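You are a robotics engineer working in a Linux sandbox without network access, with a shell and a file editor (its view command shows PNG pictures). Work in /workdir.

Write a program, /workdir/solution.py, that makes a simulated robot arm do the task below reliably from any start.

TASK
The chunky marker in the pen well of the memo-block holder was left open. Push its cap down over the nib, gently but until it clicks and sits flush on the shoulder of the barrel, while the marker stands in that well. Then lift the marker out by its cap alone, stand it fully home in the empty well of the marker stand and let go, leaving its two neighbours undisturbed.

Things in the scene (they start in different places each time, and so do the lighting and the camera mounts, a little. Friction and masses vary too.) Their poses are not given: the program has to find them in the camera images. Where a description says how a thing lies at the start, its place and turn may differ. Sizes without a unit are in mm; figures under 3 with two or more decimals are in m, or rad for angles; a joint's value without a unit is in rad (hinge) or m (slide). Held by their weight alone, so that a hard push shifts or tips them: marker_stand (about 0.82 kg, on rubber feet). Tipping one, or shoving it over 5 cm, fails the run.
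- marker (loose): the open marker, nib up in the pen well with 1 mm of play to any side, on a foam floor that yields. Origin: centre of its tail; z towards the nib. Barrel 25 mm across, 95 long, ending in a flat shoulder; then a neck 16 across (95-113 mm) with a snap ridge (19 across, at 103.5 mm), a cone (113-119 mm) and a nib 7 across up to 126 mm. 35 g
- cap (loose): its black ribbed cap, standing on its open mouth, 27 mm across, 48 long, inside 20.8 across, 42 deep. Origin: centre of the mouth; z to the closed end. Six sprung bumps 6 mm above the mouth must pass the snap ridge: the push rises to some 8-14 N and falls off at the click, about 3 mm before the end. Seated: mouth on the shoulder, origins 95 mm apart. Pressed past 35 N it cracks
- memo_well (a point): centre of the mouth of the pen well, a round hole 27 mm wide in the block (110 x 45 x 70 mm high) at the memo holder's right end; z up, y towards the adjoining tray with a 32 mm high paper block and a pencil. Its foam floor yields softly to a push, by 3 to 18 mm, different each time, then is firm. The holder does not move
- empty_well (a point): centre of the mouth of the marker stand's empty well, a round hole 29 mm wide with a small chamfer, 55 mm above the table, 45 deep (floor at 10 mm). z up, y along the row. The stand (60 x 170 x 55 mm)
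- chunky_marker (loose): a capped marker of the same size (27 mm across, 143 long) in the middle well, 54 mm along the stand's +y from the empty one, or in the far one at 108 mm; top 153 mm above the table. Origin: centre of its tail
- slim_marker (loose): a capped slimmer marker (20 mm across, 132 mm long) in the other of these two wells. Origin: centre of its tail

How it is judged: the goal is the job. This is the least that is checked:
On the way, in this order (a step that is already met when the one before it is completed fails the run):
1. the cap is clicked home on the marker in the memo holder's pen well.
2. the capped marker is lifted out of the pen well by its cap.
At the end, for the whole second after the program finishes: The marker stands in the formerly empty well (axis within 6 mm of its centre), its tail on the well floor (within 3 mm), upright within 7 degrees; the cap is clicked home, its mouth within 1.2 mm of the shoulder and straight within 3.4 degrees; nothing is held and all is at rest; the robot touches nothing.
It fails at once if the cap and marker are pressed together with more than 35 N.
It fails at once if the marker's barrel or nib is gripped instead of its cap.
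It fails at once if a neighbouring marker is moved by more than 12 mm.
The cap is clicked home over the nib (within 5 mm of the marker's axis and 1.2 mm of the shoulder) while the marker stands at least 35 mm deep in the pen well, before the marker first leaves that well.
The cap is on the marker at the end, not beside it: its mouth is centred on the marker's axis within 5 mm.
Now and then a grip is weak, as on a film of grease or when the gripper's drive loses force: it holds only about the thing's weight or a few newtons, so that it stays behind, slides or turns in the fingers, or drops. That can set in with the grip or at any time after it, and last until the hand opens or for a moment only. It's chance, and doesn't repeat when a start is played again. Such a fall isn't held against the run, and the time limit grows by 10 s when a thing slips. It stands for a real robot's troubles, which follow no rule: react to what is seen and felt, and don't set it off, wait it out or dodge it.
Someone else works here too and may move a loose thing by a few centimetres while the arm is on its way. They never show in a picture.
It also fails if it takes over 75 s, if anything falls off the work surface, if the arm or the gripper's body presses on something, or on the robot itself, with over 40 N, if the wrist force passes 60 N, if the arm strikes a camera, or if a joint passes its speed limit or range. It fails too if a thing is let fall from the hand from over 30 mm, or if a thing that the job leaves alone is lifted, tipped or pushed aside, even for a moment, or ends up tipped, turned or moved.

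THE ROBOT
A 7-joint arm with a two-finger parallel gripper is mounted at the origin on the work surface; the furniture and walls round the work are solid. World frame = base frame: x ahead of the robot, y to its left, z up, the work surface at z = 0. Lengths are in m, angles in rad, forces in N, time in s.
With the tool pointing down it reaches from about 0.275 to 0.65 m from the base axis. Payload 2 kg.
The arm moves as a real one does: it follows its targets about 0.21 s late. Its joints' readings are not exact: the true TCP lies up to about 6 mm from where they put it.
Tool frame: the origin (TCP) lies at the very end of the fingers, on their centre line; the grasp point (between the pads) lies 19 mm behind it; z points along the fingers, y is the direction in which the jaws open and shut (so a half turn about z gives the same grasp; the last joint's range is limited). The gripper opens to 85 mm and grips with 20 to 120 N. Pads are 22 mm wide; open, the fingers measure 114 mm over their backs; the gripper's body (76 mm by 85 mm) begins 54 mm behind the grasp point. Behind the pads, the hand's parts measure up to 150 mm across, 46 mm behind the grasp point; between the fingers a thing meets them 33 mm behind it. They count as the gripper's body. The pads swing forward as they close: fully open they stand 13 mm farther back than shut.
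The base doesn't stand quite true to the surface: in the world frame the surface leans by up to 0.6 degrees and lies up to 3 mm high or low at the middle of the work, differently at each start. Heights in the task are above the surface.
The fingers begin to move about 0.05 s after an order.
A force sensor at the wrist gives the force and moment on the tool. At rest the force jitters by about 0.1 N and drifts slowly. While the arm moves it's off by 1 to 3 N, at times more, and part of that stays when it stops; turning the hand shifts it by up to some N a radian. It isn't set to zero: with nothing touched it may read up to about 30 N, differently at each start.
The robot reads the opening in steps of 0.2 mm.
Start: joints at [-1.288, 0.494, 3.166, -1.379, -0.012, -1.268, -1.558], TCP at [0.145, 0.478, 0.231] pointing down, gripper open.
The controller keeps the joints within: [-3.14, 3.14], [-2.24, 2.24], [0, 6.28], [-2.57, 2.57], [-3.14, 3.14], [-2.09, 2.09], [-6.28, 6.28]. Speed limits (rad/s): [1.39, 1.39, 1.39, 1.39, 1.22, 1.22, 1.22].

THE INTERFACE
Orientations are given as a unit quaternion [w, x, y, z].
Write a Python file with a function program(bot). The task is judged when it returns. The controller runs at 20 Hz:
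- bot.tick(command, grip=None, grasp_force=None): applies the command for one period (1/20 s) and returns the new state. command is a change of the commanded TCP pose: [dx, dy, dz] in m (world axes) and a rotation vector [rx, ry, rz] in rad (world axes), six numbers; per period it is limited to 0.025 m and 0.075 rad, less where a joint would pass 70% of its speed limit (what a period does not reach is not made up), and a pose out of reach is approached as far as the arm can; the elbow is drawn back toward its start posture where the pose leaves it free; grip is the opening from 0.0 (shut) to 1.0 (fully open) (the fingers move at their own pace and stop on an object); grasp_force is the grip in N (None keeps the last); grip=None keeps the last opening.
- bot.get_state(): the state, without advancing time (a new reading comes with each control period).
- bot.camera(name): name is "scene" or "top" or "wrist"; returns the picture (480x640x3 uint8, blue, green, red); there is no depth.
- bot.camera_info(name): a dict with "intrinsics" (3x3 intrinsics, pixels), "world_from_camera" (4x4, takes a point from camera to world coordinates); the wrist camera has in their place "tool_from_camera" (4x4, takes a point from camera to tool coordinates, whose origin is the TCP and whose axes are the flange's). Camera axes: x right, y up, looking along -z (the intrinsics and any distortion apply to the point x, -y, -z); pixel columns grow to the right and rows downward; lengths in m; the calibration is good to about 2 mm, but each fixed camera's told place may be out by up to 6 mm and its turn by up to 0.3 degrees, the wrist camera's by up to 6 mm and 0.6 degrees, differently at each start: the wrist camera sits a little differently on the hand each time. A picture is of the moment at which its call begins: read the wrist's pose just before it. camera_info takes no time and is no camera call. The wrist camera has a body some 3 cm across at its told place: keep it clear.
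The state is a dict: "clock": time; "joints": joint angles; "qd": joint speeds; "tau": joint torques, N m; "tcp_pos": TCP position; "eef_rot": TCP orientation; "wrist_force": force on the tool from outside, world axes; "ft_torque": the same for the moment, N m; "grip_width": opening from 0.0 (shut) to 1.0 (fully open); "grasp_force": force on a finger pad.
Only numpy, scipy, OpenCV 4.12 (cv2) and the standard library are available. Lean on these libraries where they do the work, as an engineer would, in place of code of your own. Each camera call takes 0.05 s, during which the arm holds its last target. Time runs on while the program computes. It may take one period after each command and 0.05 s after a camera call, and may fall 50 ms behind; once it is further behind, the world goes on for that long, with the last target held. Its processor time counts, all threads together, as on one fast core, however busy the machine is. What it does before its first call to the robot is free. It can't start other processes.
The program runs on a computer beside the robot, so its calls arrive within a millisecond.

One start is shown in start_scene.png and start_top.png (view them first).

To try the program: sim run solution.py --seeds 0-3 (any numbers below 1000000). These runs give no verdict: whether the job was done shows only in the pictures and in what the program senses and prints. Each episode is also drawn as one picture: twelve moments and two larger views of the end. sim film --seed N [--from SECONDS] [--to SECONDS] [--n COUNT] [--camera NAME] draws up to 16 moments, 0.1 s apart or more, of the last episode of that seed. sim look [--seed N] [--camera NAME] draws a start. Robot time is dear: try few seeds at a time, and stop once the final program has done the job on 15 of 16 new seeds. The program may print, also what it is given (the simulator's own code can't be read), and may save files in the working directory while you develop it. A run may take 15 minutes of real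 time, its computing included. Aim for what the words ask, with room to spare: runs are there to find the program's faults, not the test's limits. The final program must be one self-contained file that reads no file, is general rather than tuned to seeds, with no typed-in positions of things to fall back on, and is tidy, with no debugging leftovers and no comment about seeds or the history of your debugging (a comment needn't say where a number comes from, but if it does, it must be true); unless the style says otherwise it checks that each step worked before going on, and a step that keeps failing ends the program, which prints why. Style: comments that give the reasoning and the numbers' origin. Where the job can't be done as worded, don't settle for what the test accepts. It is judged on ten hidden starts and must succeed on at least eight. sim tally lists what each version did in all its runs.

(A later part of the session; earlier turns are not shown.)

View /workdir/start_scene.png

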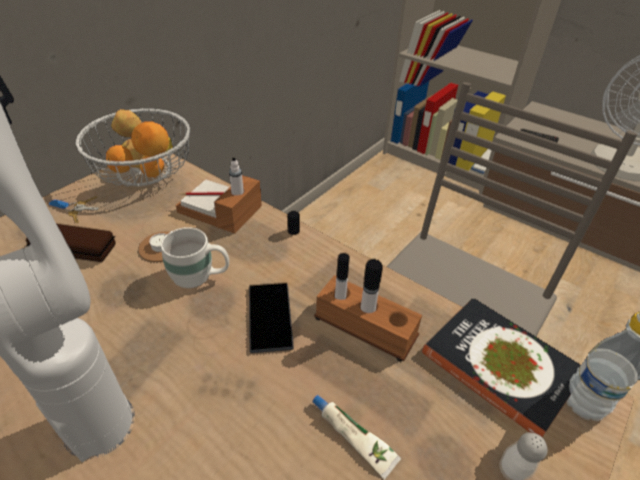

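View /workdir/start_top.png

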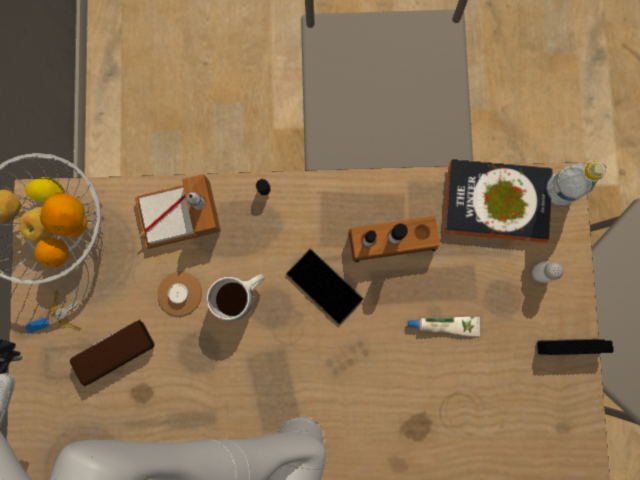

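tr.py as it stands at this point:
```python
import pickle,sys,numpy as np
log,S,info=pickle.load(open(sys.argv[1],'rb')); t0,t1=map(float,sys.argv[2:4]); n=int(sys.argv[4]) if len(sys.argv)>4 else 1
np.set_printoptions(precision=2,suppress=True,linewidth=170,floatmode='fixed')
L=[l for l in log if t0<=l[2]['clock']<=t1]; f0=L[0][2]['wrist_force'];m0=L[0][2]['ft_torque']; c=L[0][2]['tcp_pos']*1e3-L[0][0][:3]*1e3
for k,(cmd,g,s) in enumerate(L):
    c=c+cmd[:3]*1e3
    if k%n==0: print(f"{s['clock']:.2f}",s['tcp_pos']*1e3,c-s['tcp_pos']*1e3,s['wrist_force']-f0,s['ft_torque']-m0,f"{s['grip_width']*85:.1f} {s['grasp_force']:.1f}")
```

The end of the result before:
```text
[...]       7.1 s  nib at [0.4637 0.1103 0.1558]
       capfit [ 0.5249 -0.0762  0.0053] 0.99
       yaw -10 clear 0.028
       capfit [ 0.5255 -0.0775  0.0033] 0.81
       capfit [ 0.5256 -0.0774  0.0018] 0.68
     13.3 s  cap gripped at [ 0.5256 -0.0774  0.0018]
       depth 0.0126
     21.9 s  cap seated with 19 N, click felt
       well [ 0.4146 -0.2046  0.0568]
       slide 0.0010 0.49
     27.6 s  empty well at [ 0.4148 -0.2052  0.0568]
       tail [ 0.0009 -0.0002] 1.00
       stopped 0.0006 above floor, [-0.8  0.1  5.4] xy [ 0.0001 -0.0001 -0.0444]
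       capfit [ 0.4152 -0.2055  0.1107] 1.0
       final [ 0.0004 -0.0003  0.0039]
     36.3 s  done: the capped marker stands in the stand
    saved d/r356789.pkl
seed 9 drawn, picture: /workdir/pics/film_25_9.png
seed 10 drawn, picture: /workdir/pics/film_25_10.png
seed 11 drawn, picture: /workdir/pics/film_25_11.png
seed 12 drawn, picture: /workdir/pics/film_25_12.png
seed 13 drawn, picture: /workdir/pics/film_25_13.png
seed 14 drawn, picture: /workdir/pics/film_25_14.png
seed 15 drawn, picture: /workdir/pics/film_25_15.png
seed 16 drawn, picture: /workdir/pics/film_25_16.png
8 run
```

```bash
cd /workdir; python3 tr.py d/r609244.pkl 12.6 14.2 1 | cut -c1-150; sim tally | tail -5
```

View /workdir/pics/film_25_10.png

```text
12.63 [453.15  -8.54  19.36] [0.00 0.00 0.00] [0.00 0.00 0.00] [0.00 0.00 0.00] 60.1 0.0
12.73 [453.18  -8.55  19.28] [-0.02  0.00  0.08] [ 0.16 -0.07  0.08] [ 0.01 -0.01  0.01] 60.1 0.0
12.78 [453.20  -8.55  19.26] [-0.04  0.01  0.09] [ 0.04 -0.02 -0.02] [ 0.01 -0.01 -0.02] 54.2 0.0
12.83 [453.20  -8.55  19.25] [-0.05  0.00  0.10] [-0.06 -0.08 -0.10] [ 0.02 -0.01  0.00] 46.9 0.0
12.88 [453.20  -8.55  19.24] [-0.05  0.01  0.11] [ 0.01 -0.03  0.16] [ 0.01 -0.01 -0.01] 39.5 0.0
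12.93 [453.21  -8.55  19.24] [-0.05  0.00  0.11] [-0.02  0.02 -0.06] [ 0.01 -0.01  0.00] 31.9 0.0
12.98 [453.27  -8.54  19.37] [-0.11  0.00 -0.01] [ 0.33 -0.09  2.41] [ 0.04 -0.04  0.01] 25.8 54.5
13.03 [453.45  -8.55  19.50] [-0.30  0.01 -0.15] [-0.20 -0.03  0.16] [ 0.02 -0.02  0.01] 25.8 54.0
13.08 [453.44  -8.55  19.48] [-0.28  0.01 -0.13] [ 0.03 -0.05  0.84] [ 0.01 -0.00  0.01] 25.8 54.0
13.13 [453.43  -8.55  19.49] [-0.28  0.00  0.22] [-0.04  0.08  0.77] [ 0.02 -0.00  0.01] 25.8 54.0
13.18 [453.39  -8.55  19.52] [-0.23  0.00  1.73] [-0.01  0.03  0.17] [-0.00 -0.02  0.00] 25.6 54.4
13.23 [453.28  -8.55  19.66] [-0.13  0.01  5.17] [ 0.11  0.08 -0.47] [ 0.02 -0.03 -0.00] 26.3 27.7
13.28 [453.11  -8.56  20.31] [ 0.04  0.01 10.48] [ 0.17  0.06 -0.98] [ 0.00 -0.02  0.01] 26.7 5.2
13.33 [452.94  -8.55  21.94] [ 0.22  0.01 16.86] [ 0.05 -0.08 -1.23] [0.02 0.00 0.00] 26.9 2.0
13.38 [452.81  -8.55  24.91] [ 0.35  0.00 23.08] [-0.30  0.27 -0.76] [-0.01 -0.01  0.02] 26.9 1.7
13.43 [452.75  -8.54  29.40] [ 0.41 -0.00 28.14] [-0.24 -0.20 -0.91] [ 0.01 -0.04  0.00] 26.9 1.4
13.48 [452.77  -8.55  35.30] [ 0.38  0.01 31.79] [ 0.18 -0.36 -0.94] [-0.02 -0.01 -0.01] 26.9 1.1
13.53 [452.87  -8.55  42.36] [ 0.29  0.01 34.27] [ 0.08 -0.03 -0.64] [-0.00  0.00  0.00] 26.9 0.6
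13.58 [453.03  -8.56  50.28] [ 0.12  0.02 35.90] [ 0.32 -0.76 -0.54] [0.02 0.01 0.00] 26.3 0.9
13.63 [453.22  -8.56  58.80] [-0.07  0.02 36.92] [-0.01 -0.39  0.07] [ 0.02 -0.02 -0.01] 20.2 0.0
13.68 [453.41  -8.55  67.65] [-0.26  0.01 28.07] [-0.60  0.03  0.18] [ 0.00 -0.02  0.00] 12.2 0.0
13.73 [453.69  -8.56  75.86] [-0.53  0.02 19.86] [-0.10  0.03  0.28] [ 0.02 -0.01 -0.01] 4.1 0.0
13.78 [453.94  -8.56  82.38] [-0.79  0.01 13.34] [-0.17 -0.44  0.82] [ 0.02 -0.02 -0.01] 0.2 0.0
13.83 [454.04  -8.55  87.05] [-0.89  0.01  8.67] [ 0.50 -0.29  0.42] [ 0.02 -0.03  0.02] 0.0 0.0
13.88 [454.00  -8.56  90.21] [-0.85  0.02  5.51] [-0.01  0.13  0.25] [0.00 0.01 0.01] 0.0 0.0
13.93 [453.89  -8.55  92.27] [-0.73  0.00  3.45] [0.01 0.02 0.26] [0.01 0.01 0.00] 0.0 0.0
13.98 [453.75  -8.56  93.56] [-0.59  0.02  2.16] [-0.36  0.03  0.25] [ 0.01  0.00 -0.01] 0.0 0.0
14.03 [453.63  -8.55  94.38] [-0.47  0.01  1.35] [-0.15 -0.06 -0.13] [ 0.02 -0.01  0.00] 0.0 0.0
14.08 [453.50  -8.55  94.87] [-0.35  0.00  0.85] [-0.16 -0.14 -0.05] [ 0.02 -0.02  0.02] 0.0 0.0
14.13 [453.43  -8.55  95.17] [-0.27  0.01  0.55] [ 0.12 -0.04  0.07] [0.02 0.00 0.01] 0.0 0.0
14.18 [453.37  -8.55  95.35] [-0.21  0.01  0.37] [ 0.11 -0.08 -0.19] [ 0.02 -0.00 -0.00] 0.0 0.0
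version 4, dev.py: 4 runs, on seeds 0-3; peak wrist force 19 N, highest fall 1 mm, largest shift of a thing to be left alone 0 mm
version 5, dev.py: 6 runs, on seeds 3-8; peak wrist force 19 N, highest fall 1 mm, largest shift of a thing to be left alone 2 mm
version 6, dev.py: 4 runs, on seeds 4-5,8,24; peak wrist force 19 N, highest fall 1 mm, largest shift of a thing to be left alone 0 mm
version 7, dev.py: 8 runs, on seeds 9-16; peak wrist force 19 N, highest fall 1 mm, largest shift of a thing to be left alone 0 mm
The program as it stands hasn't run.
```

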